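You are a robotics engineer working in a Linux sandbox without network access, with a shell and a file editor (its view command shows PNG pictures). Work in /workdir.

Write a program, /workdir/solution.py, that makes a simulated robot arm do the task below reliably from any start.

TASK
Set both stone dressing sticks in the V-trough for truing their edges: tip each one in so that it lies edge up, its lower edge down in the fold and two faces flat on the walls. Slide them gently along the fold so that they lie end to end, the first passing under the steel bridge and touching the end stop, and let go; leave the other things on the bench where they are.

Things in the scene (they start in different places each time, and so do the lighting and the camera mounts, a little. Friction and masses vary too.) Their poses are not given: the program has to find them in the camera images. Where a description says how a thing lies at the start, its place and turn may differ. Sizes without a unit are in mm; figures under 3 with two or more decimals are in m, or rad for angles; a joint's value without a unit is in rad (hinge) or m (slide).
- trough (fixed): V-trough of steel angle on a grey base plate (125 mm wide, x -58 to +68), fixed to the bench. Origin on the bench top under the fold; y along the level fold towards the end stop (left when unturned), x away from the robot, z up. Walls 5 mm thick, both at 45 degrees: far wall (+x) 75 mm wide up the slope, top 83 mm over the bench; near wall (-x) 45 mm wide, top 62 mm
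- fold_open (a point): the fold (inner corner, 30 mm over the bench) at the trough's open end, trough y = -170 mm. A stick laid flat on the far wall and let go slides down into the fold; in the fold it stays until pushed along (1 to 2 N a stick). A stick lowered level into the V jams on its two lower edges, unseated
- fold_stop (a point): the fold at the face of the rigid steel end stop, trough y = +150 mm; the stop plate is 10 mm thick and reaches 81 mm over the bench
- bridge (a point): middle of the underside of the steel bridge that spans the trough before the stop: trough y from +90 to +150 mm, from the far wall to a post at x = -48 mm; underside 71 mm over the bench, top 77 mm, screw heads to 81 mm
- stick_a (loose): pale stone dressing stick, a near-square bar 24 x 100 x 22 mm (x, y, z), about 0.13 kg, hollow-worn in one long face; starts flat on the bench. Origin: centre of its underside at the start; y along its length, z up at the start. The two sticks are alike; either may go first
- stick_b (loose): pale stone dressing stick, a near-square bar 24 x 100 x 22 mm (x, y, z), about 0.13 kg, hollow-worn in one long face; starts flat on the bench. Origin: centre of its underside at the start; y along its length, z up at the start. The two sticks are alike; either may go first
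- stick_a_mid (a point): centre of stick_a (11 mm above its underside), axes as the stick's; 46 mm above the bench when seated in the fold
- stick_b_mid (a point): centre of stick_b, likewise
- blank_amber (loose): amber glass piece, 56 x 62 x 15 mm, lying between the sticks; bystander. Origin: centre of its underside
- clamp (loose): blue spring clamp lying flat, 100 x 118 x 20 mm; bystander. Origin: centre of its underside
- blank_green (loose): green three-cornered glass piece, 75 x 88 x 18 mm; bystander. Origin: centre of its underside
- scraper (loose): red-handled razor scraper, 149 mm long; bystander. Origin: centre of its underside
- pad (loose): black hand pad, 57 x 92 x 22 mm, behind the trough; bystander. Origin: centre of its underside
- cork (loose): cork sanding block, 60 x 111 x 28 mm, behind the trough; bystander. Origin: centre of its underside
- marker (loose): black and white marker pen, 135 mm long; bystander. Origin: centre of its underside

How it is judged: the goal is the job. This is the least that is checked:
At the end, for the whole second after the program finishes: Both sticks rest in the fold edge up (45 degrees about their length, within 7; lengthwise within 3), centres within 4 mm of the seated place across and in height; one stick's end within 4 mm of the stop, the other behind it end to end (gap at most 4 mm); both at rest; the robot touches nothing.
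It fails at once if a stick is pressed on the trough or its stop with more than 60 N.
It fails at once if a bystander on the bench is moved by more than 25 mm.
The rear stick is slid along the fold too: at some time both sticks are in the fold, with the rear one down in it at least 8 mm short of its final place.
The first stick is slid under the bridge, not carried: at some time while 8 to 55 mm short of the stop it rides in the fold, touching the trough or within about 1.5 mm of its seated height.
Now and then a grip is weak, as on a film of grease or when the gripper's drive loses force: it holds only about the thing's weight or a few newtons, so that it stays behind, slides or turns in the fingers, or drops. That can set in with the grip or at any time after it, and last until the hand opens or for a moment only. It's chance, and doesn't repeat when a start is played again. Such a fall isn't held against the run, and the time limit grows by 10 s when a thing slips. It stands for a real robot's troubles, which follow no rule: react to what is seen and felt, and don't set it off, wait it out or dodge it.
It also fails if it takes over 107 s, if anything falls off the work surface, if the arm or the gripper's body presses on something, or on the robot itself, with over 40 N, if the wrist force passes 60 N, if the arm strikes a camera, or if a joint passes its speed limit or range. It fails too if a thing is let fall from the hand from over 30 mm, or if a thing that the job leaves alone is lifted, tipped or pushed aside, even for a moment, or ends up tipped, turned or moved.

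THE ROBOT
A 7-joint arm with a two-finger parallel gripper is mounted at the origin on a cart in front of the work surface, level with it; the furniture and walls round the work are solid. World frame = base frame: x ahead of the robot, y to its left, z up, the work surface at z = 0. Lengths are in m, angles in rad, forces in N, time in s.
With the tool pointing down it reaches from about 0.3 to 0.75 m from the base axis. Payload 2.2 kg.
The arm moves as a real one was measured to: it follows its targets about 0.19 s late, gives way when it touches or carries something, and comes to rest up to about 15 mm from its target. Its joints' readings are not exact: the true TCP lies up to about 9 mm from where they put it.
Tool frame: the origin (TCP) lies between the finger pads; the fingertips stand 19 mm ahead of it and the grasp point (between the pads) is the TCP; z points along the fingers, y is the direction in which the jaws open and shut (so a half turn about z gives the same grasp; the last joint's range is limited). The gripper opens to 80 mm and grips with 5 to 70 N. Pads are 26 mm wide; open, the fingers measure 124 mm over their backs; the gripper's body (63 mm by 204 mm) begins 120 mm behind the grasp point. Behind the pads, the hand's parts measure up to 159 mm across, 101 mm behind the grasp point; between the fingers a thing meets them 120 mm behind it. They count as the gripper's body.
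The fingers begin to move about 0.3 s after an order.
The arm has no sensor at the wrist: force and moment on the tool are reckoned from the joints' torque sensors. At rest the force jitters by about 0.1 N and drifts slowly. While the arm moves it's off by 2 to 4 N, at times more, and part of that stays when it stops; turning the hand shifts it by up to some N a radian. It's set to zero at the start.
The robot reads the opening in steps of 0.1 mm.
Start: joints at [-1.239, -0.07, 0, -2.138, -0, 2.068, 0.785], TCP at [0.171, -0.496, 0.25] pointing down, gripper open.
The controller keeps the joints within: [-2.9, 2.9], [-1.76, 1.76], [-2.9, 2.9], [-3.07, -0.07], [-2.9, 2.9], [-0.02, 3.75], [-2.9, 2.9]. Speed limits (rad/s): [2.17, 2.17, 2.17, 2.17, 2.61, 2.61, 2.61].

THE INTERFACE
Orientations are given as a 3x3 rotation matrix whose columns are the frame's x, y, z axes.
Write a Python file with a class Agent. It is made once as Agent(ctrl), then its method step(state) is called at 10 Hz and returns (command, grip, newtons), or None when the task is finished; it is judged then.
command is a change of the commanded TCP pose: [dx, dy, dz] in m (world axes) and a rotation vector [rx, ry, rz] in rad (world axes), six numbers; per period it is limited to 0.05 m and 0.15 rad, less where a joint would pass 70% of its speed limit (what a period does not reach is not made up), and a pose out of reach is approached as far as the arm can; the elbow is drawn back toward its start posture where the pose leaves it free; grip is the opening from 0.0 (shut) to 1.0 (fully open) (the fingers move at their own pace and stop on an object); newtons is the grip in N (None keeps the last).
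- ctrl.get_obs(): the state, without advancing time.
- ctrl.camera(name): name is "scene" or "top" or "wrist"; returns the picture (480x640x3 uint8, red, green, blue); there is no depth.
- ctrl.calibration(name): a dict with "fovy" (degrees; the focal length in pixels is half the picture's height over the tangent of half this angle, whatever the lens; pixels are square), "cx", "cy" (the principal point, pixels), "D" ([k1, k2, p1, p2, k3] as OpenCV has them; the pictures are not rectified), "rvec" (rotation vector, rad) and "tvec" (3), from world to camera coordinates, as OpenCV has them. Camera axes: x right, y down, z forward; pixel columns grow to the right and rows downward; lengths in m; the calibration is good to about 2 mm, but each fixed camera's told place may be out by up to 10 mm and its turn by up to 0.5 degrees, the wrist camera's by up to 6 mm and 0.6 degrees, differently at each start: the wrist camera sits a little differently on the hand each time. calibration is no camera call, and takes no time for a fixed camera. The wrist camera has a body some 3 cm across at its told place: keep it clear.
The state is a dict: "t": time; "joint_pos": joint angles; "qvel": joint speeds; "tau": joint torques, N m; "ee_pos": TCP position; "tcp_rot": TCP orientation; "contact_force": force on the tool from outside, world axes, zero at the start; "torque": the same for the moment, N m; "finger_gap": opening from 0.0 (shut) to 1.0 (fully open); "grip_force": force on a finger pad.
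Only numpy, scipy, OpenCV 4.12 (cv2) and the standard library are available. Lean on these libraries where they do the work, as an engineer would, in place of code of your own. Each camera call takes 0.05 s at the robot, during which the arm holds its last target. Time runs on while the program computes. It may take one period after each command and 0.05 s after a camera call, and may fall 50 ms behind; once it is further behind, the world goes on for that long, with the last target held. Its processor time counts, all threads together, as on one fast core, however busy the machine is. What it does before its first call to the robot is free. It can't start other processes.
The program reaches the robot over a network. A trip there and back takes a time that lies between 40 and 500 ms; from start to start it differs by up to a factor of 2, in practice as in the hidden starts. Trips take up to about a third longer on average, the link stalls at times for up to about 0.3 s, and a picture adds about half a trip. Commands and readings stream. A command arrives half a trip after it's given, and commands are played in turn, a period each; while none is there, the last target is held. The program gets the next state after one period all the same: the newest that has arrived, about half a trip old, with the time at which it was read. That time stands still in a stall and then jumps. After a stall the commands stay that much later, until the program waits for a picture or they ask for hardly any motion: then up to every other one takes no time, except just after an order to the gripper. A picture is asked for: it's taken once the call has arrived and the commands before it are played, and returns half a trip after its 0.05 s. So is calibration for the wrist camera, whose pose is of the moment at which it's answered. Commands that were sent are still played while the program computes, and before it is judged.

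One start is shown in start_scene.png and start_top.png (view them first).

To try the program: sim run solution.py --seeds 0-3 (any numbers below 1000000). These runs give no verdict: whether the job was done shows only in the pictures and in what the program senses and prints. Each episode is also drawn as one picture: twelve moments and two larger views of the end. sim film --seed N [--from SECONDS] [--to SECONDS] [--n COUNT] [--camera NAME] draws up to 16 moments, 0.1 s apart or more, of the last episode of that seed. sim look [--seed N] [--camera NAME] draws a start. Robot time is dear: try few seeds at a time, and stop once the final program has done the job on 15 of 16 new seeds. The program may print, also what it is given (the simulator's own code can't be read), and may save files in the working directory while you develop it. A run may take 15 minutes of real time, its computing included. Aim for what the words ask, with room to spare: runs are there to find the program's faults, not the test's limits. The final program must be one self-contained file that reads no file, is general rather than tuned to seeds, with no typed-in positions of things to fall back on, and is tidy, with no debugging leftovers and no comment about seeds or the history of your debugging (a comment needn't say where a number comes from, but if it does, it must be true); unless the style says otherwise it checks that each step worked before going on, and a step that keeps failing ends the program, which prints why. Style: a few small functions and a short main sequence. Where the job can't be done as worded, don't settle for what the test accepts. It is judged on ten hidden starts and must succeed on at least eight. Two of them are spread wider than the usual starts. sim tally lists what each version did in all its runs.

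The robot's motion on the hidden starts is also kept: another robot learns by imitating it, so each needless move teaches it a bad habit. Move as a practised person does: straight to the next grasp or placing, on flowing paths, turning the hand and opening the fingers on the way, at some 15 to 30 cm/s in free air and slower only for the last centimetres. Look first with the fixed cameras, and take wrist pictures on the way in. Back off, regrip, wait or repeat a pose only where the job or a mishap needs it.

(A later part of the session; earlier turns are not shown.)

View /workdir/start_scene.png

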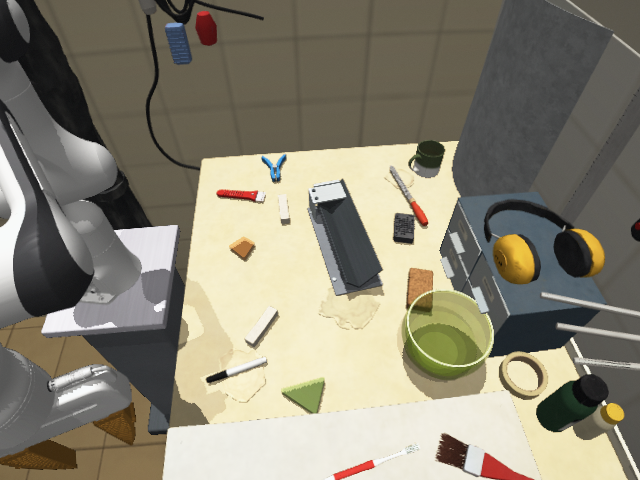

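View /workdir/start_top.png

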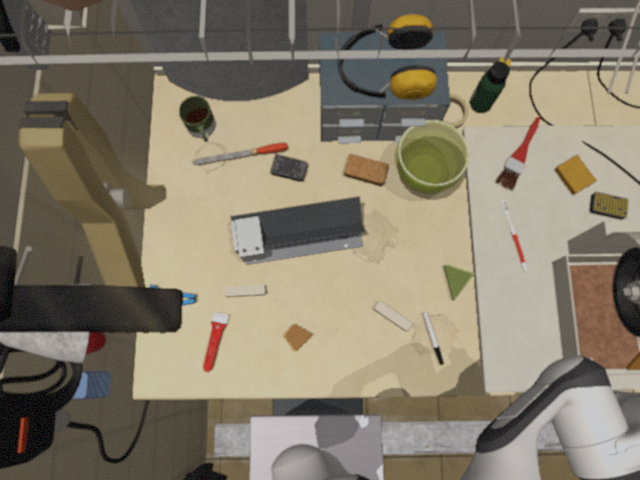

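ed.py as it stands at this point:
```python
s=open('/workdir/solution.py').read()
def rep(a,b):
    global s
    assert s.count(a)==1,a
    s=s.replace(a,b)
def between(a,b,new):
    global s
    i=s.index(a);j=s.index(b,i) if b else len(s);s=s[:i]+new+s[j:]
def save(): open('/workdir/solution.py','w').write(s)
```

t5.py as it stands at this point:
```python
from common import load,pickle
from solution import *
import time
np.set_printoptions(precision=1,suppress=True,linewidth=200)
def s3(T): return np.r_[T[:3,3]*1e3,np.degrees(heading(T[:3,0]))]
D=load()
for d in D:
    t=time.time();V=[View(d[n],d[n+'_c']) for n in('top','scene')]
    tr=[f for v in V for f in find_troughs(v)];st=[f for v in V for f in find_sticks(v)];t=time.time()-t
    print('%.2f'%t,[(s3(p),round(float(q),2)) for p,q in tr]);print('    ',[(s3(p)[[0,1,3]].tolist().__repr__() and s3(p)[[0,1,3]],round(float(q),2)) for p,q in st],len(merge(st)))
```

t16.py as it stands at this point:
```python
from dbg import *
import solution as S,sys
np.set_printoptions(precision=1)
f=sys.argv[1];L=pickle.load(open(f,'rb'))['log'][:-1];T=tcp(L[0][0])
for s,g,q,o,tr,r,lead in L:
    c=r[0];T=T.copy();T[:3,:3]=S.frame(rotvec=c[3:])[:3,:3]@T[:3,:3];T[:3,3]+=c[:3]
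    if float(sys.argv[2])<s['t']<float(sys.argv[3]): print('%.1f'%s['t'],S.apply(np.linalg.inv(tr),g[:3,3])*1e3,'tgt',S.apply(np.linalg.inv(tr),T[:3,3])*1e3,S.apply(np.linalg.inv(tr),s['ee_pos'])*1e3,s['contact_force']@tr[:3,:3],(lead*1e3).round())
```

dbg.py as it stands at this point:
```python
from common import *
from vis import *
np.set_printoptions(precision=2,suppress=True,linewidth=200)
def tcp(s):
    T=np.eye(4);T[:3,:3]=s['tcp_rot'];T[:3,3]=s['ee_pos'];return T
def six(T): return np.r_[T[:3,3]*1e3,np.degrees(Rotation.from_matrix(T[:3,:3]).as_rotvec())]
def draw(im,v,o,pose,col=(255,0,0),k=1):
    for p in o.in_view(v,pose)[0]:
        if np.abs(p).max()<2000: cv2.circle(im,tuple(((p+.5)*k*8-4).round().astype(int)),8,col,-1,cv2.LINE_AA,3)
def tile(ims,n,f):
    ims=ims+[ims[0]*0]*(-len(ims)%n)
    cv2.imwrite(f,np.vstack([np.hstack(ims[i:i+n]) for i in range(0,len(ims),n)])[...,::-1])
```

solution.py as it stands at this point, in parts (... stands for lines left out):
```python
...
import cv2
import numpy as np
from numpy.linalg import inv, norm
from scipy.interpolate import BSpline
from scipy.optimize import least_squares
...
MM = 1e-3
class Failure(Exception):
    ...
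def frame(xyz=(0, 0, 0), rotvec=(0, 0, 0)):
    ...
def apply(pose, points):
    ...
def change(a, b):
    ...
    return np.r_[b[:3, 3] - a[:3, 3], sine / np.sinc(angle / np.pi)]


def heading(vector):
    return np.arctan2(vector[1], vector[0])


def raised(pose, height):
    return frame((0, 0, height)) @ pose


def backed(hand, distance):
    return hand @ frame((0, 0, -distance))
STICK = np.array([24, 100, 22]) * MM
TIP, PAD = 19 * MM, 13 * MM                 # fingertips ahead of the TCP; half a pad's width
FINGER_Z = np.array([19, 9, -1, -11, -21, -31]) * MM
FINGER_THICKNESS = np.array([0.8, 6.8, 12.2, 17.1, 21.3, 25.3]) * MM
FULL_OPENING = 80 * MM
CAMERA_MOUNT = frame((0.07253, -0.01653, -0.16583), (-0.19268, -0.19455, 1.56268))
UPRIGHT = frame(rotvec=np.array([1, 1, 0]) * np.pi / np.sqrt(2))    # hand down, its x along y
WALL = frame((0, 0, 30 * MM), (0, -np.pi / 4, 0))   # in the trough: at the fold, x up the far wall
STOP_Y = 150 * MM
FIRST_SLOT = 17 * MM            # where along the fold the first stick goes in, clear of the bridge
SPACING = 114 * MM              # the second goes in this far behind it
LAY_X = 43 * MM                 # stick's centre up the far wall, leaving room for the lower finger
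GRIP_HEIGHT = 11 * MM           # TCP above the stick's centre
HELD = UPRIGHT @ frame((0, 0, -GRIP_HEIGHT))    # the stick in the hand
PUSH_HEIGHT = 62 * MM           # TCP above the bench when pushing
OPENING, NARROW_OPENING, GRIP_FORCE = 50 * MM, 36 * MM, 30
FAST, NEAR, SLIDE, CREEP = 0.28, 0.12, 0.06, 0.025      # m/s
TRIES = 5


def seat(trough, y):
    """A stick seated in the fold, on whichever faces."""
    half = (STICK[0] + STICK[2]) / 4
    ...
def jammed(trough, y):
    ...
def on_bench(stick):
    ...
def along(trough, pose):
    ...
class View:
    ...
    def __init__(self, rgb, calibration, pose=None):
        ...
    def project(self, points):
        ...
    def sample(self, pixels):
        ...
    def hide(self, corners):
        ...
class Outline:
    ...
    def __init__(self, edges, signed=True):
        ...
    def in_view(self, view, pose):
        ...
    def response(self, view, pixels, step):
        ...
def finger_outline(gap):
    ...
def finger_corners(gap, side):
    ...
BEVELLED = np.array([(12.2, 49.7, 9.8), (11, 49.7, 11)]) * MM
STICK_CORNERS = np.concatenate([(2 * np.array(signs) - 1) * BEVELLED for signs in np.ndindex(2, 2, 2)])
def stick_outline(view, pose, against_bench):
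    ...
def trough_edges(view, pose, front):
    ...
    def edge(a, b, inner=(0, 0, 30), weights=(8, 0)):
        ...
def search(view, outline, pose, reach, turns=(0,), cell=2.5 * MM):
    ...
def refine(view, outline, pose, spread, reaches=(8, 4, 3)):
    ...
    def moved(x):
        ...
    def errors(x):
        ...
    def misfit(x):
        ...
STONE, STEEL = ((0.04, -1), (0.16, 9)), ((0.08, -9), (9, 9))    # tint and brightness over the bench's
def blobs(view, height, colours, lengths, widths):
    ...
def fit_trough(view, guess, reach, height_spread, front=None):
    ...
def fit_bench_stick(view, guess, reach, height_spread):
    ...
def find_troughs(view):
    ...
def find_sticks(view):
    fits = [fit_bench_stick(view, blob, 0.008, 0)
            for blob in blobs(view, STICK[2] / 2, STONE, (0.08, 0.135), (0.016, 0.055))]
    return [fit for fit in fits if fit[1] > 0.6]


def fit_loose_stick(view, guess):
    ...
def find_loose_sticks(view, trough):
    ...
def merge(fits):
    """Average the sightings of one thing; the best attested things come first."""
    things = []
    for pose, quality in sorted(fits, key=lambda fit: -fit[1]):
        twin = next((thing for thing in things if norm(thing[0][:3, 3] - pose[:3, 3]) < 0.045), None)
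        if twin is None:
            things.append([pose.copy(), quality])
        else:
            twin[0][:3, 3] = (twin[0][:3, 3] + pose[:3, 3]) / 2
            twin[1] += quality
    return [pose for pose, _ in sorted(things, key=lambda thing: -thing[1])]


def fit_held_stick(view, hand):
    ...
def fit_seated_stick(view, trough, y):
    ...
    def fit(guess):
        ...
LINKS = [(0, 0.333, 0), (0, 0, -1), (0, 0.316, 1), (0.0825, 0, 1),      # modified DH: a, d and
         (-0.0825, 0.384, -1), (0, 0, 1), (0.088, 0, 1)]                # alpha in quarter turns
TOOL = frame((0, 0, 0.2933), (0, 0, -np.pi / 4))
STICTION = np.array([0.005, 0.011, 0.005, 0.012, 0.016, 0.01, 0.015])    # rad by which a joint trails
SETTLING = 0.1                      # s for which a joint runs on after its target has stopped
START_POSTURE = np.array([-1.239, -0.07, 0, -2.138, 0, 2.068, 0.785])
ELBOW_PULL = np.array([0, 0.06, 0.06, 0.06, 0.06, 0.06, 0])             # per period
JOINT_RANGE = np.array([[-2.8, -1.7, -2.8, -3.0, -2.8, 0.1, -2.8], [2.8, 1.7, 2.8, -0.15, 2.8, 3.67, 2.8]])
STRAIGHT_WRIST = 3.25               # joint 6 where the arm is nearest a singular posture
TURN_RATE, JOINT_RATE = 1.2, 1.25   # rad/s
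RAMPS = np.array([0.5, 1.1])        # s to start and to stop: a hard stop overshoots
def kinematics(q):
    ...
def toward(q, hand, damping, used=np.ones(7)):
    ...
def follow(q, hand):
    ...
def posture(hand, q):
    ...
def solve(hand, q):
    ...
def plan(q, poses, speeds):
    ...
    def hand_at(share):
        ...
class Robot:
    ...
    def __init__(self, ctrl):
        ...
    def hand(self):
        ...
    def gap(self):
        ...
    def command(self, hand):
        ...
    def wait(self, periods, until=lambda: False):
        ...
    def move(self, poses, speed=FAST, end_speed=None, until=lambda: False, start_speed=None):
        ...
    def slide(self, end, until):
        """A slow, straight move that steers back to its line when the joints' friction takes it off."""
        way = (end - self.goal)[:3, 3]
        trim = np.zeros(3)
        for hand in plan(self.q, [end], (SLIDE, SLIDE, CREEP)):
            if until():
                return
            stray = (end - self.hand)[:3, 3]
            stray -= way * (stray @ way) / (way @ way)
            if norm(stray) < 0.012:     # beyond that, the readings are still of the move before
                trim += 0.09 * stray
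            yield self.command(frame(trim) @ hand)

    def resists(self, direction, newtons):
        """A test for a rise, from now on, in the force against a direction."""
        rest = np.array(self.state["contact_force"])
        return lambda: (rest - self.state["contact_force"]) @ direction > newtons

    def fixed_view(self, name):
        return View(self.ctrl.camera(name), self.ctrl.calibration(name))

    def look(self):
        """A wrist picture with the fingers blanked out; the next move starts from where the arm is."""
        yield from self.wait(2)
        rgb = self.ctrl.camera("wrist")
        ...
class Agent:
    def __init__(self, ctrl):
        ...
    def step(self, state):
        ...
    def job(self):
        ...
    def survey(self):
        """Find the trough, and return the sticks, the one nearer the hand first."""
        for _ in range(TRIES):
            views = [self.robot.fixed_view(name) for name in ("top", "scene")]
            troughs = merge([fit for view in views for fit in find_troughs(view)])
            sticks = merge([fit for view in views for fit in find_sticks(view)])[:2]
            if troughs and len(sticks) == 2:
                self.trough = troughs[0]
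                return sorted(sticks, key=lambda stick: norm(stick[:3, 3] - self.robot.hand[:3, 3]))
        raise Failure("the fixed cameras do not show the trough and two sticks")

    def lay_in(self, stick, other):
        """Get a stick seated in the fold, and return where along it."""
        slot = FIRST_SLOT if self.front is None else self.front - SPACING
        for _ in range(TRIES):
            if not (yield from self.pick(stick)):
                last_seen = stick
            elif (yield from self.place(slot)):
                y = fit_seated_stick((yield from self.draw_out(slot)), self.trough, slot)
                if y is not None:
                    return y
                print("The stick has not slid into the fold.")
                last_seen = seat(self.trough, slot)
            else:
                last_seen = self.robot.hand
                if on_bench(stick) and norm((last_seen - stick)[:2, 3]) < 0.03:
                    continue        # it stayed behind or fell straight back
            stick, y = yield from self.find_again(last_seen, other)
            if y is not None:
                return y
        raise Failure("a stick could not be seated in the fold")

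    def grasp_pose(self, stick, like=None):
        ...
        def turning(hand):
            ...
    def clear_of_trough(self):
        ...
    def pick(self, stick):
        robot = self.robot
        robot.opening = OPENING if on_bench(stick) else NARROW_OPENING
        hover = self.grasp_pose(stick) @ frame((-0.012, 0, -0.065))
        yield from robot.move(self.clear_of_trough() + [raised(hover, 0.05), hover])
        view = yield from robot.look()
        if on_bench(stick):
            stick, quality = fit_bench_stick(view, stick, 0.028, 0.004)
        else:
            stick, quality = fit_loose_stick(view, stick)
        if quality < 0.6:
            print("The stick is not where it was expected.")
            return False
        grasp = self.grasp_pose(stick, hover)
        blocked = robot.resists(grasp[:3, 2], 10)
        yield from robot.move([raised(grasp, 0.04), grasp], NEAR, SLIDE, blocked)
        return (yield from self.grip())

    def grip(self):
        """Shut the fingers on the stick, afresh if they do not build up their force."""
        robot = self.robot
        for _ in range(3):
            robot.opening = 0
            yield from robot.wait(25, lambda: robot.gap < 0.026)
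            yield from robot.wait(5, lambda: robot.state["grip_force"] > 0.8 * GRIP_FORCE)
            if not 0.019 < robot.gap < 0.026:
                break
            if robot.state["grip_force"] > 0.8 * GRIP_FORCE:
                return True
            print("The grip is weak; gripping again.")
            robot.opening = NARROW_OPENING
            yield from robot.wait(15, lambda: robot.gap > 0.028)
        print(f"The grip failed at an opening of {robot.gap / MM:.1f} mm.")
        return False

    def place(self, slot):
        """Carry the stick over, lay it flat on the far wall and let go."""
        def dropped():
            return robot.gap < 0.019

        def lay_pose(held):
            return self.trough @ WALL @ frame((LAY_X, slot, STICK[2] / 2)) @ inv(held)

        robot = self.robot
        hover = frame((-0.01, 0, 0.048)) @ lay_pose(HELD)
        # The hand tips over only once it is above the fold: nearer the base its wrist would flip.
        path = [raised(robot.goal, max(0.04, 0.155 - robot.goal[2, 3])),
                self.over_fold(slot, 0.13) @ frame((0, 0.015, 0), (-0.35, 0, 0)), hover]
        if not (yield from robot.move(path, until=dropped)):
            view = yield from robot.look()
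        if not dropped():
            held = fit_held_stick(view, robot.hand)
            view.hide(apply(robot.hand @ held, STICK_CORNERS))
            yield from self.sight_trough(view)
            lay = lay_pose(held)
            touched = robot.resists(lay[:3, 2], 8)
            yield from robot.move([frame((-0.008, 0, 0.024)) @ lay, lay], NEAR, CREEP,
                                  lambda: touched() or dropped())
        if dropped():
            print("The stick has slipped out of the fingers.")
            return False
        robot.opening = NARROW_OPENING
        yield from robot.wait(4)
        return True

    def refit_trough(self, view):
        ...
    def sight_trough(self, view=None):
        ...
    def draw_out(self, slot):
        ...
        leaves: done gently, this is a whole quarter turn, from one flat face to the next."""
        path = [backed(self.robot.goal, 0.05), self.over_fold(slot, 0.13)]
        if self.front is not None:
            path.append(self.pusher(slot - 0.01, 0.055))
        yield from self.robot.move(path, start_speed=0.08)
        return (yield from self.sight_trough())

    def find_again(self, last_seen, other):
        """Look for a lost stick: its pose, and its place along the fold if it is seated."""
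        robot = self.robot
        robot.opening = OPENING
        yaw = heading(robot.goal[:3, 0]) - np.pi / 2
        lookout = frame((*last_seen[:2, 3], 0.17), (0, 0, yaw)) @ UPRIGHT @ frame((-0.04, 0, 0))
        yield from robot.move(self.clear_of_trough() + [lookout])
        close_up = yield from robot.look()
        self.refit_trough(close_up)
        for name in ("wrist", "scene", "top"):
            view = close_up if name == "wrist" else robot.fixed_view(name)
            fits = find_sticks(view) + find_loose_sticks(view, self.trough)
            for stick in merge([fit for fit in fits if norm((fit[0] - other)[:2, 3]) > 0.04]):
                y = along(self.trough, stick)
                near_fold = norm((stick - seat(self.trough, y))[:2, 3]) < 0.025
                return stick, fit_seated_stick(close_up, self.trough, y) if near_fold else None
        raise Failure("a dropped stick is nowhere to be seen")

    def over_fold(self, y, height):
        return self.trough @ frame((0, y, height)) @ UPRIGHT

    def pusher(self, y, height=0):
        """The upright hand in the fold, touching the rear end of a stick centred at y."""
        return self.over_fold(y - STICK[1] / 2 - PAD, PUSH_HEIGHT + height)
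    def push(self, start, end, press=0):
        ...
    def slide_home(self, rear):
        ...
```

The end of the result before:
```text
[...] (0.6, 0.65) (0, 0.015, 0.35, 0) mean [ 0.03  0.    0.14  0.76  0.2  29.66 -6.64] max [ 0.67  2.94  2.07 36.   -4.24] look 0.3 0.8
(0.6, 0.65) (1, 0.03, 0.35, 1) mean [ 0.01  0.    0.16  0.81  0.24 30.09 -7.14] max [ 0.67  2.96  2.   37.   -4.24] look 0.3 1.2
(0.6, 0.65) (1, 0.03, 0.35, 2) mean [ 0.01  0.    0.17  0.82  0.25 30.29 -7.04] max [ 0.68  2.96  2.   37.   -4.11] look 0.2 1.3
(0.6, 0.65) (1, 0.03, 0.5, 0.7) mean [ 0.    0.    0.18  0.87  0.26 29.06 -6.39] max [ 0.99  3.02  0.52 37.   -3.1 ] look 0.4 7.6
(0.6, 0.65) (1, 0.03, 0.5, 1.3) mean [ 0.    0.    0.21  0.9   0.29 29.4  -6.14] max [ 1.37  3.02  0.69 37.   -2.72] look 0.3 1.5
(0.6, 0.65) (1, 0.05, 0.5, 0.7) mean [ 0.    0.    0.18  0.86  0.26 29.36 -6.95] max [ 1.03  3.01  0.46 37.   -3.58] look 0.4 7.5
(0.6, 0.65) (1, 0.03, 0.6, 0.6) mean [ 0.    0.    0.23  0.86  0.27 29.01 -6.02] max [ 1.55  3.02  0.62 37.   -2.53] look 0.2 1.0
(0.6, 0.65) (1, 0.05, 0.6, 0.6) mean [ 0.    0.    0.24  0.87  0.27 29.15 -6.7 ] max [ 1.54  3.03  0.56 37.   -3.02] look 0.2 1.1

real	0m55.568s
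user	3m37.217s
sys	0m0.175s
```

```bash
cd /workdir && export OMP_NUM_THREADS=1; cat > e10.py <<'EOF'
from ed import *
between('''        # The hand tips over only''','''        if not (yield from robot.move(path, until=dropped))''','''        path = self.carry_path(slot, hover)
''')
rep('''    def place(self''','''    def carry_path(self, slot, hover):
        """Up, over the fold and tipping over. The wrist would flip if the hand tipped near the base,
        or sideways before the wrist has passed through straight."""
        centre = self.over_fold(slot, 0.13)
        outward = self.trough[:3, 0]
        bearing = heading(centre[:3, 3])
        bearing += 0.7 * (bearing - heading(outward))
        tipping = frame(rotvec=0.5 * np.array([np.sin(bearing), -np.cos(bearing), 0])) @ centre
        tipping[:3, 3] = centre[:3, 3] + outward * np.clip(0.65 - norm(centre[:2, 3]), 0.01, 0.05)
        return [raised(self.robot.goal, max(0.04, 0.155 - self.robot.goal[2, 3])), tipping, hover]

    def place(self''')
rep('''        path = self.carry_path(slot, hover)
        if not (yield from robot.move(path, until=dropped)):''','''        if not (yield from robot.move(self.carry_path(slot, hover), until=dropped)):''')
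rep('''FAST, NEAR''','''HELD_GAP = (17 * MM, 26 * MM)   # least and greatest opening with a stick between the pads
FAST, NEAR''')
rep("return robot.gap < 0.019","return robot.gap < HELD_GAP[0]")
rep("lambda: robot.gap < 0.026","lambda: robot.gap < HELD_GAP[1]");rep("0.019 < robot.gap < 0.026","HELD_GAP[0] < robot.gap < HELD_GAP[1]")
rep("robot.gap > 0.028","robot.gap > HELD_GAP[1] + 2 * MM")
rep('''(0.016, 0.055))]
    return [fit for fit in fits if fit[1] > 0.6]''','''(0.016, 0.055))]
    return [fit for fit in fits if fit[1] > 0.5]''')
between('    def find_again','    def over_fold','''    def find_again(self, places, other):
        """Look for a stick lost near these places: its pose, and its y along the fold if it is seated."""
        def sightings(*views):
            fits = [fit for view in views for fit in find_sticks(view) + find_loose_sticks(view, self.trough)]
            return merge([(pose, quality) for pose, quality in fits
                          if quality > 0.7 and apart(pose, other) > 0.04 and apart(pose, place) < 0.3])

        robot = self.robot
        robot.opening = OPENING
        for place in places:
            yaw = heading(robot.goal[:3, 0]) - np.pi / 2
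            lookout = frame((*place[:2, 3], 0.17), (0, 0, yaw)) @ UPRIGHT @ frame((-0.04, 0, 0))
            yield from robot.move(self.clear_of_trough() + [lookout])
            close_up = yield from robot.look()
            self.refit_trough(close_up)
            for stick in sightings(close_up) or sightings(*robot.fixed_views()):
                y = along(self.trough, stick)
                near_fold = apart(stick, seat(self.trough, y)) < 0.025
                return stick, fit_seated_stick(close_up, self.trough, y) if near_fold else None
        raise Failure("a dropped stick is nowhere to be seen")

''')
rep('''    def fixed_view(self, name):
        return View(self.ctrl.camera(name), self.ctrl.calibration(name))''','''    def fixed_views(self):
        return [View(self.ctrl.camera(name), self.ctrl.calibration(name)) for name in ("top", "scene")]''')
rep('''[self.robot.fixed_view(name) for name in ("top", "scene")]''','self.robot.fixed_views()')
rep('''def raised(''','''def apart(a, b):
    """The distance between two poses, seen from above."""
    return norm((a - b)[:2, 3])


def raised(''')
rep("norm((last_seen - stick)[:2, 3]) < 0.03","apart(last_seen, stick) < 0.03")
rep("self.find_again(last_seen, other)","self.find_again((last_seen, raised(stick, 0), self.trough), other)")
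rep("raised(stick, 0)","stick")
rep("norm(thing[0][:3, 3] - pose[:3, 3]) < 0.045","apart(thing[0], pose) < 0.045")
rep("norm(stick[:3, 3] - self.robot.hand[:3, 3])","apart(stick, self.robot.hand)")
between('        way = (end - self.goal)','            yield self.command(frame(trim)','''        start, trim = self.goal, np.zeros(3)
        way = (end - start)[:3, 3] / norm((end - start)[:3, 3])
        for hand in plan(self.q, [end], (SLIDE, SLIDE, CREEP)):
            if until():
                return
            gone = (self.hand - start)[:3, 3]
            if gone @ way > 0.015:      # until then, the readings are still of the move before
                trim -= 0.11 * (gone - way * (gone @ way))
''')
save()
EOF
python3 e10.py; python3 emu.py "[None]"; grep -n "fit\[1\] >" solution.py; python3 t5.py | grep '^  ' | awk '{print $NF}' | xargs
```

```text
(0.56, 0.6) None mean [ 0.    0.    1.05  2.53  0.34 29.36 -4.11] max [ 2.51  5.13  0.91 35.   -1.58] look 1.7 5.7
(0.6, 0.65) None mean [ 0.    0.    0.18  0.87  0.26 28.99 -6.22] max [ 1.03  3.01  0.5  37.   -3.58] look 0.3 1.9
284:    return [fit for fit in fits if fit[1] > 0.5]
290:    return [fit for fit in fits if fit[1] > 0.5]
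311:    return [fit for fit in fits if fit[1] > 0.78]
2 3 2 3 3 2 2 2 2 2 2 2
```

```bash
cd /workdir && export OMP_NUM_THREADS=1; cat > e11.py <<'EOF'
from ed import *
rep('''(0.016, 0.055))]
    return [fit for fit in fits if fit[1] > 0.5]''','''(0.016, 0.055))]
    return [fit for fit in fits if fit[1] > 0.6]''')
rep('''            return merge([(pose, quality) for pose, quality in fits
                          if quality > 0.7 and apart(pose, other) > 0.04 and apart(pose, place) < 0.3])''','''            return merge([fit for fit in fits if apart(fit[0], other) > 0.04 and apart(fit[0], place) < 0.3])''')
rep("things.append([pose.copy(), quality])","things.append([pose.copy(), quality - 0.5])");rep("twin[1] += quality","twin[1] += quality - 0.5")
between('''        if on_bench(stick):
            stick, quality''','''        if quality < 0.6:''','''        guess = stick
        stick, quality = fit_bench_stick(view, guess, 0.028, 0.004) if on_bench(guess) else (guess, 0)
        if quality < 0.6:
            stick, quality = fit_loose_stick(view, guess)
''')
save()
EOF
python3 e11.py; awk 'length>110{print FILENAME": "FNR": "length}' solution.py; sed -n '/^class Robot/,$p' solution.py
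```

```text
solution.py: 201: 112
solution.py: 256: 117
solution.py: 399: 111
solution.py: 425: 114
solution.py: 441: 116
solution.py: 522: 113
solution.py: 600: 111
solution.py: 740: 114
class Robot:
    """Motions are generators that yield one command a period."""

    def __init__(self, ctrl):
        self.ctrl, self.state = ctrl, ctrl.get_obs()
        self.q = np.array(self.state["joint_pos"])      # where the commands so far lead
        self.goal = self.hand
        self.lead = np.zeros(7)                         # how far the targets lead the joints
        self.opening = FULL_OPENING
        self.lens, self.mount = ctrl.calibration("wrist"), None

    @property
    def hand(self):
        pose = frame(self.state["ee_pos"])
        pose[:3, :3] = self.state["tcp_rot"]
        return pose

    @property
    def gap(self):
        return self.state["finger_gap"] * FULL_OPENING

    def command(self, hand):
        q = follow(self.q, hand)
        self.goal = hand
        before = kinematics(self.q + self.lead)[0]
        slack = 3 * np.abs(q - self.q)
        self.lead += np.clip(np.sign(q - self.q) * STICTION - self.lead, -slack, slack)
        self.q = q
        return change(before, kinematics(q + self.lead)[0]), self.opening / FULL_OPENING, GRIP_FORCE

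    def wait(self, periods, until=lambda: False):
        for _ in range(periods):
            if until():
                return
            yield self.command(self.goal)

    def move(self, poses, speed=FAST, end_speed=None, until=lambda: False, start_speed=None):
        """Returns whether the move was cut short."""
        pace = np.zeros(7)
        for hand in plan(self.q, poses, (start_speed or speed, speed, end_speed or speed)):
            if until():
                for share in (0.6, 0.25):
                    yield self.command(kinematics(self.q + share * pace)[0])
                return True
            before = self.q
            yield self.command(hand)
            pace = self.q - before
        return False

    def slide(self, end, until):
        """A slow, straight move that steers back to its line when the joints' friction takes it off."""
        start, trim = self.goal, np.zeros(3)
        way = (end - start)[:3, 3] / norm((end - start)[:3, 3])
        for hand in plan(self.q, [end], (SLIDE, SLIDE, CREEP)):
            if until():
                return
            gone = (self.hand - start)[:3, 3]
            if gone @ way > 0.015:      # until then, the readings are still of the move before
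                trim -= 0.11 * (gone - way * (gone @ way))
            yield self.command(frame(trim) @ hand)

    def resists(self, direction, newtons):
        """A test for a rise, from now on, in the force against a direction."""
        rest = np.array(self.state["contact_force"])
        return lambda: (rest - self.state["contact_force"]) @ direction > newtons

    def fixed_views(self):
        return [View(self.ctrl.camera(name), self.ctrl.calibration(name)) for name in ("top", "scene")]

    def look(self):
        """A wrist picture with the fingers blanked out; the next move starts from where the arm is."""
        yield from self.wait(2)
        rgb = self.ctrl.camera("wrist")
        self.state = self.ctrl.get_obs()
        target = kinematics(self.q + self.lead)[0]
        self.q = self.state["joint_pos"] + SETTLING * np.array(self.state["qvel"])
        self.goal = kinematics(self.q)[0]
        self.lead += 0.85 * np.clip(toward(self.q, target, 0.03)[0] - self.lead, -2.5 * STICTION, 2.5 * STICTION)
        view = View(rgb, self.lens, CAMERA_MOUNT)
        if self.mount is None:      # the fingers in the first picture show how the camera sits
            outline = finger_outline(self.gap)
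            guess = search(view, outline, np.eye(4), (0.009, 0.009), cell=1.5 * MM)
            fingers, quality = refine(view, outline, guess, (0.0035,) * 3 + (0.005,) * 3)
            self.mount = inv(fingers) @ CAMERA_MOUNT if quality > 0.6 else CAMERA_MOUNT
        view.pose = self.hand @ self.mount
        for side in (1, -1):
            view.hide(apply(self.hand, finger_corners(self.gap, side)))
        return view


# ---------------------------------------------------------------- the job

class Agent:
    def __init__(self, ctrl):
        self.robot = Robot(ctrl)
        self.trough = None
        self.front = None       # where along the fold the first stick lies, once it is in
        self.commands = self.job()

    def step(self, state):
        self.robot.state = state
        try:
            return next(self.commands, None)
        except Failure as failure:
            print(f"Giving up: {failure}.")
            return None

    def job(self):
        first, second = self.survey()
        self.front = yield from self.lay_in(first, second)
        if self.front < 0:      # it fell in too far back to leave room for the other
            self.front = yield from self.push(self.front, FIRST_SLOT)
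        rear = yield from self.lay_in(second, seat(self.trough, self.front))
        yield from self.slide_home(rear)
        print("Both sticks are seated end to end at the stop.")

    def survey(self):
        """Find the trough, and return the sticks, the one nearer the hand first."""
        for _ in range(TRIES):
            views = self.robot.fixed_views()
            troughs = merge([fit for view in views for fit in find_troughs(view)])
            sticks = merge([fit for view in views for fit in find_sticks(view)])[:2]
            if troughs and len(sticks) == 2:
                self.trough = troughs[0]
                return sorted(sticks, key=lambda stick: apart(stick, self.robot.hand))
        raise Failure("the fixed cameras do not show the trough and two sticks")

    def lay_in(self, stick, other):
        """Get a stick seated in the fold, and return where along it."""
        slot = FIRST_SLOT if self.front is None else self.front - SPACING
        for _ in range(TRIES):
            if not (yield from self.pick(stick)):
                last_seen = stick
            elif (yield from self.place(slot)):
                y = fit_seated_stick((yield from self.draw_out(slot)), self.trough, slot)
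                if y is not None:
                    return y
                print("The stick has not slid into the fold.")
                last_seen = seat(self.trough, slot)
            else:
                last_seen = self.robot.hand
                if on_bench(stick) and apart(last_seen, stick) < 0.03:
                    continue        # it stayed behind or fell straight back
            stick, y = yield from self.find_again((last_seen, stick, self.trough), other)
            if y is not None:
                return y
        raise Failure("a stick could not be seated in the fold")

    def grasp_pose(self, stick, like=None):
        """The hand over a stick's middle: turned as it is in `like`, else with the least turning."""
        def turning(hand):
            roll = posture(hand, self.robot.q)[6]
            return abs(roll - self.robot.q[6]) + 1.1 * abs(roll + np.pi / 4) + 9 * (abs(roll) > 2.6)

        centre = stick[:3, 3] + (0, 0, GRIP_HEIGHT + (0 if on_bench(stick) else 4 * MM))
        hands = [frame(centre, (0, 0, heading(stick[:3, 1]) + side * np.pi / 2)) @ UPRIGHT for side in (1, -1)]
        return min(hands, key=turning if like is None else lambda hand: -hand[:3, 0] @ like[:3, 0])

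    def clear_of_trough(self):
        """Via poses that take the hand up before it travels, if it is low."""
        hand = self.robot.goal
        return [backed(hand, 0.13 - hand[2, 3])] if hand[2, 3] < 0.115 else []

    def pick(self, stick):
        robot = self.robot
        robot.opening = OPENING if on_bench(stick) else NARROW_OPENING
        hover = self.grasp_pose(stick) @ frame((-0.012, 0, -0.065))
        yield from robot.move(self.clear_of_trough() + [raised(hover, 0.05), hover])
        view = yield from robot.look()
        guess = stick
        stick, quality = fit_bench_stick(view, guess, 0.028, 0.004) if on_bench(guess) else (guess, 0)
        if quality < 0.6:
            stick, quality = fit_loose_stick(view, guess)
        if quality < 0.6:
            print("The stick is not where it was expected.")
            return False
        grasp = self.grasp_pose(stick, hover)
        blocked = robot.resists(grasp[:3, 2], 10)
        yield from robot.move([raised(grasp, 0.04), grasp], NEAR, SLIDE, blocked)
        return (yield from self.grip())

    def grip(self):
        """Shut the fingers on the stick, afresh if they do not build up their force."""
        robot = self.robot
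        for _ in range(3):
            robot.opening = 0
            yield from robot.wait(25, lambda: robot.gap < HELD_GAP[1])
            yield from robot.wait(5, lambda: robot.state["grip_force"] > 0.8 * GRIP_FORCE)
            if not HELD_GAP[0] < robot.gap < HELD_GAP[1]:
                break
            if robot.state["grip_force"] > 0.8 * GRIP_FORCE:
                return True
            print("The grip is weak; gripping again.")
            robot.opening = NARROW_OPENING
            yield from robot.wait(15, lambda: robot.gap > HELD_GAP[1] + 2 * MM)
        print(f"The grip failed at an opening of {robot.gap / MM:.1f} mm.")
        return False

    def carry_path(self, slot, hover):
        """Up, over the fold and tipping over. The wrist would flip if the hand tipped near the base,
        or sideways before the wrist has passed through straight."""
        centre = self.over_fold(slot, 0.13)
        outward = self.trough[:3, 0]
        bearing = heading(centre[:3, 3])
        bearing += 0.7 * (bearing - heading(outward))
        tipping = frame(rotvec=0.5 * np.array([np.sin(bearing), -np.cos(bearing), 0])) @ centre
        tipping[:3, 3] = centre[:3, 3] + outward * np.clip(0.65 - norm(centre[:2, 3]), 0.01, 0.05)
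        return [raised(self.robot.goal, max(0.04, 0.155 - self.robot.goal[2, 3])), tipping, hover]

    def place(self, slot):
        """Carry the stick over, lay it flat on the far wall and let go."""
        def dropped():
            return robot.gap < HELD_GAP[0]

        def lay_pose(held):
            return self.trough @ WALL @ frame((LAY_X, slot, STICK[2] / 2)) @ inv(held)

        robot = self.robot
        hover = frame((-0.01, 0, 0.048)) @ lay_pose(HELD)
        if not (yield from robot.move(self.carry_path(slot, hover), until=dropped)):
            view = yield from robot.look()
        if not dropped():
            held = fit_held_stick(view, robot.hand)
            view.hide(apply(robot.hand @ held, STICK_CORNERS))
            yield from self.sight_trough(view)
            lay = lay_pose(held)
            touched = robot.resists(lay[:3, 2], 8)
            yield from robot.move([frame((-0.008, 0, 0.024)) @ lay, lay], NEAR, CREEP,
                                  lambda: touched() or dropped())
        if dropped():
            print("The stick has slipped out of the fingers.")
            return False
        robot.opening = NARROW_OPENING
        yield from robot.wait(4)
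        return True

    def refit_trough(self, view):
        trough, quality = fit_trough(view, self.trough, 0.03, 0.004, self.front)
        if quality > 0.5:
            self.trough = trough
        return quality > 0.5

    def sight_trough(self, view=None):
        """Correct the trough's pose by a wrist picture; if that fails, by one from higher up."""
        for _ in range(3):
            view = view or (yield from self.robot.look())
            if self.refit_trough(view):
                return view
            view = None
            yield from self.robot.move([frame((-0.01, 0, 0.015)) @ self.robot.goal], NEAR)
        raise Failure("the wrist camera does not show the trough")

    def draw_out(self, slot):
        """Take the fingers away and return a picture of the stick. The lower finger rolls it as it
        leaves: done gently, this is a whole quarter turn, from one flat face to the next."""
        path = [backed(self.robot.goal, 0.05), self.over_fold(slot, 0.13)]
        if self.front is not None:
            path.append(self.pusher(slot - 0.01, 0.055))
        yield from self.robot.move(path, start_speed=0.08)
        return (yield from self.sight_trough())

    def find_again(self, places, other):
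        """Look for a stick lost near these places: its pose, and its y along the fold if it is seated."""
        def sightings(*views):
            fits = [fit for view in views for fit in find_sticks(view) + find_loose_sticks(view, self.trough)]
            return merge([fit for fit in fits if apart(fit[0], other) > 0.04 and apart(fit[0], place) < 0.3])

        robot = self.robot
        robot.opening = OPENING
        for place in places:
            yaw = heading(robot.goal[:3, 0]) - np.pi / 2
            lookout = frame((*place[:2, 3], 0.17), (0, 0, yaw)) @ UPRIGHT @ frame((-0.04, 0, 0))
            yield from robot.move(self.clear_of_trough() + [lookout])
            close_up = yield from robot.look()
            self.refit_trough(close_up)
            for stick in sightings(close_up) or sightings(*robot.fixed_views()):
                y = along(self.trough, stick)
                near_fold = apart(stick, seat(self.trough, y)) < 0.025
                return stick, fit_seated_stick(close_up, self.trough, y) if near_fold else None
        raise Failure("a dropped stick is nowhere to be seen")

    def over_fold(self, y, height):
        return self.trough @ frame((0, y, height)) @ UPRIGHT

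    def pusher(self, y, height=0):
        """The upright hand in the fold, touching the rear end of a stick centred at y."""
        return self.over_fold(y - STICK[1] / 2 - PAD, PUSH_HEIGHT + height)

    def push(self, start, end, press=0):
        """Slide a seated stick from start to end with the shut fingers; return where it is then seen."""
        robot = self.robot
        robot.opening = 0
        yield from robot.move([self.pusher(start - 0.013, 0.035), self.pusher(start - 0.013)], NEAR, SLIDE)
        yield from robot.slide(self.pusher(end + press), until=robot.resists(self.trough[:3, 1], 11))
        lookout = frame((-0.015, 0, 0)) @ self.over_fold(end - 0.035, 0.185)
        yield from robot.move([self.pusher(end - 0.012), self.pusher(end - 0.014, 0.04), lookout], end_speed=NEAR)
        y = fit_seated_stick((yield from self.sight_trough()), self.trough, end)
        if y is None:
            raise Failure("the pushed stick is no longer seated in the fold")
        return y

    def slide_home(self, rear):
        home = STOP_Y - 1.5 * STICK[1]
        for attempt in range(TRIES):
            rear = yield from self.push(rear, home, press=(20 + 6 * attempt) * MM)
            if rear > home - 3 * MM:
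                return
            print(f"The sticks are {(home - rear) / MM:.1f} mm short.")
        raise Failure("the sticks do not reach the stop")
```

View /workdir/pics/film_34_13.png

```bash
cd /workdir && export OMP_NUM_THREADS=1; python3 t16.py d/r_638_-103.pkl 50.5 53.5; python3 - <<'EOF'
from dbg import *
ims=[]
for f in ('r_638_-103','r_570_-58','r_627_-81','r_653_-52'):
    rgb,c,pose,st,fits=pickle.load(open('d/%s.pkl'%f,'rb'))['pics'][-1];im=cv2.resize(cv2.undistort(rgb,K(c),c['D']),None,fx=3,fy=3,interpolation=cv2.INTER_CUBIC)
    for px,q,_ in fits[:2]:
        for p in px:
            if np.abs(p).max()<2000: cv2.circle(im,tuple(((p+.5)*24-4).round().astype(int)),12,(255,0,0),-1,cv2.LINE_AA,3)
    ims.append(im[:960,780:1260])
tile(ims,4,'a.png')
EOF
```

View /workdir/a.png

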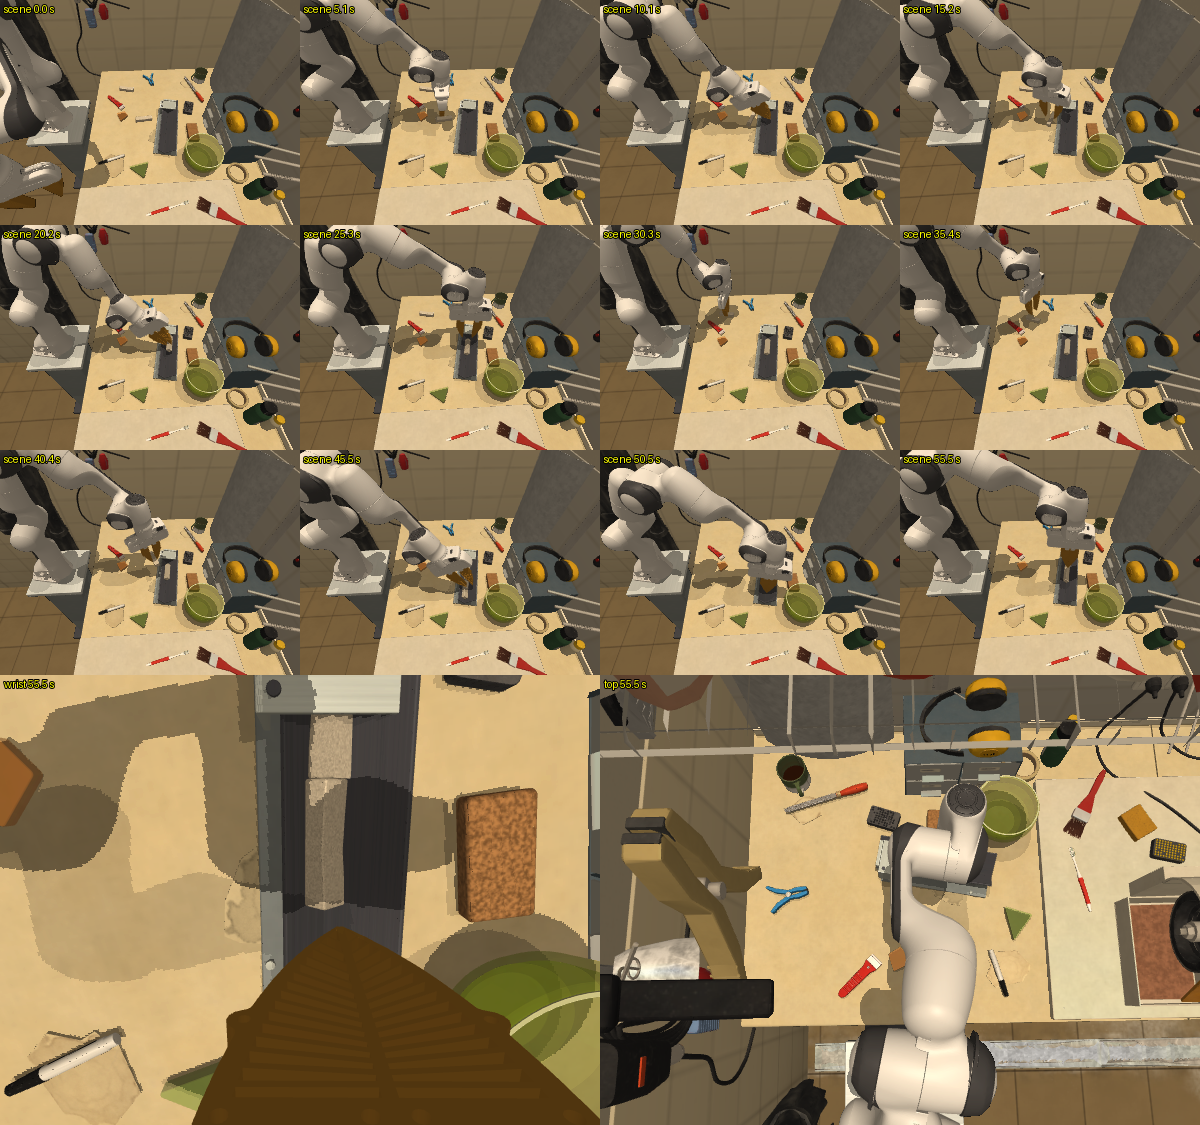

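```text
50.5 [ -6.2 -67.6  59.2] tgt [ -2.7 -68.   68. ] [   5.8 -104.1   64.7] [ 8.7 -2.4  0.9] [  5. -11.  -5. -12.  16.  10.  15.]
50.6 [ -6.7 -64.   59. ] tgt [ -3.2 -64.5  67.7] [  5.1 -99.2  64.4] [ 8.1 -1.8 -0.4] [  5. -11.  -5. -12.  16.  10.  15.]
50.7 [ -7.1 -61.   58.8] tgt [ -3.6 -61.5  67.5] [  4.2 -93.3  64.1] [ 9.  -2.4  1.8] [  5. -11.  -5. -12.  16.  10.  15.]
50.8 [ -7.4 -58.4  58.6] tgt [ -3.9 -58.9  67.4] [  3.5 -89.1  64. ] [ 9.1 -2.5  0.8] [  5. -11.  -5. -12.  16.  10.  15.]
50.9 [ -7.7 -56.   58.4] tgt [ -4.2 -56.4  67.2] [  2.9 -84.8  63.7] [ 8.6 -2.7  0.5] [  5. -11.  -5. -12.  16.  10.  15.]
51.0 [ -7.9 -53.5  58.3] tgt [ -4.4 -54.   67.1] [  2.3 -80.1  63.5] [ 7.9 -1.4  1.9] [  5. -11.  -5. -12.  16.  10.  15.]
51.1 [ -8.  -51.   58.2] tgt [ -4.6 -51.5  67. ] [  1.7 -75.   63.2] [ 8.2 -1.4 -0.1] [  5. -11.  -5. -12.  16.  10.  15.]
51.2 [ -8.1 -48.6  58.1] tgt [ -4.7 -49.   66.9] [  1.1 -70.6  63. ] [ 7.8 -1.4  0.7] [  5. -11.  -5. -12.  16.  10.  15.]
51.3 [ -8.2 -46.3  58. ] tgt [ -4.7 -46.8  66.8] [  0.5 -67.1  62.8] [ 7.9 -2.1 -0.1] [  5. -11.  -5. -12.  16.  10.  15.]
51.4 [ -8.2 -44.5  58. ] tgt [ -4.7 -45.   66.8] [  0.1 -64.4  62.7] [ 7.5 -1.7 -0.3] [  5. -11.  -5. -12.  16.  10.  15.]
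51.5 [ -8.1 -43.5  57.9] tgt [ -4.7 -44.   66.7] [ -0.3 -62.4  62.5] [ 7.8 -1.6  0.4] [  5. -11.  -5. -12.  16.  10.  15.]
51.6 [ -8.1 -43.   57.9] tgt [ -4.7 -43.5  66.5] [ -0.5 -61.7  62.6] [ 6.2 -2.3  0.7] [  5. -11.  -5. -12.  16.  10.  15.]
51.7 [ -8.1 -43.   57.8] tgt [ -4.5 -43.5  66.3] [ -0.5 -61.5  62.6] [ 6.8 -3.7 -0.1] [  5. -10.  -5. -11.  16.  10.  12.]
51.8 [ -7.9 -43.7  57.9] tgt [ -3.7 -44.2  66.8] [ -0.6 -61.4  62.6] [ 7.7 -4.8 -0.5] [ 5. -9. -5. -9. 16.  9.  7.]
51.9 [ -6.5 -49.1  58.8] tgt [  2.  -56.6  70.4] [ -0.6 -61.4  62.7] [ 7.6 -5.7 -0.2] [ -5.  -2.  -5.  12.  16.  -5. -15.]
52.0 [ -3.4 -61.7  62.8] tgt [  1.  -68.8  68. ] [ -0.6 -61.3  62.7] [ 7.5 -6.4 -0.2] [ -5.   7.  -5.  12.  16. -10. -15.]
52.1 [ -0.1 -75.5  78.2] tgt [  8.7 -83.2  95.3] [ -0.6 -61.2  62.7] [ 7.5 -6.7 -0.3] [ -5. -11.  -5.  12.  16. -10. -15.]
52.2 [ -1.9 -71.6 104.1] tgt [  7.4 -69.4 121.5] [ -0.6 -61.2  62.7] [ 7.1 -6.8 -0.2] [  5. -11.  -0.  12.  16. -10.  -2.]
52.3 [ -5.3 -62.7 128.4] tgt [ -1.  -56.1 141.4] [ -0.6 -61.2  62.8] [ 7.2 -6.4 -0.1] [  5. -11.   5.   2.  16. -10.  15.]
52.4 [ -8.8 -53.5 150.3] tgt [ -5.9 -46.7 162.2] [ -0.6 -61.4  62.8] [ 7.4 -4.7 -0.5] [  5. -11.   5.  -1.  16. -10.  15.]
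52.5 [-11.2 -47.  164.7] tgt [ -6.8 -40.3 178.4] [ -0.6 -61.7  62.9] [ 7.3 -1.2 -1.2] [  5. -11.   5.   3.  16. -10.  15.]
52.6 [-12.5 -43.7 171.8] tgt [ -6.5 -37.1 187.2] [ -0.3 -63.1  63.2] [ 6.9 -0.6 -0.5] [  5. -11.   5.   7.  16. -10.  15.]
52.7 [-13.4 -41.3 177. ] tgt [ -6.1 -34.7 194.1] [  4.2 -71.4  70.2] [ 8.4  0.5 -2.3] [  5. -11.   5.  11.  16. -10.  15.]
52.8 [-14.  -39.5 180.8] tgt [ -6.3 -33.6 198.4] [  9.1 -77.4  89.5] [ 8.2 -2.4 -0.8] [  5. -11.   4.  12.  16. -10.  15.]
52.9 [-14.5 -38.4 183.2] tgt [ -6.9 -33.8 200.8] [  8.8 -72.2 115.8] [ 7.4 -1.4 -0.6] [  5. -11.   2.  12.  16. -10.  15.]
53.0 [-14.7 -37.8 184.5] tgt [ -7.2 -35.1 202. ] [  6.4 -64.1 134.8] [ 8.2 -2.7  0.6] [  5. -11.  -1.  12.  16. -10.  15.]
53.1 [-14.8 -37.6 184.9] tgt [ -7.4 -37.2 202.4] [  2.8 -50.6 161.8] [ 6.9 -0.3  0.5] [  5. -11.  -5.  12.  16. -10.  15.]
53.2 [-14.8 -37.5 185. ] tgt [ -7.4 -37.4 202.5] [  0.4 -41.7 180.9] [ 7.4 -0.1  0.9] [  5. -11.  -5.  12.  16. -10.  14.]
53.3 [-14.8 -37.5 185. ] tgt [ -7.4 -37.3 202.5] [ -0.6 -39.1 188.2] [ 8.2 -1.   1.4] [  5. -11.  -5.  12.  16. -10.  13.]
53.4 [-14.8 -37.5 185. ] tgt [ -7.4 -37.3 202.5] [ -1.8 -37.9 193.9] [8.1 0.4 0.4] [  5. -11.  -5.  12.  16. -10.  13.]
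```

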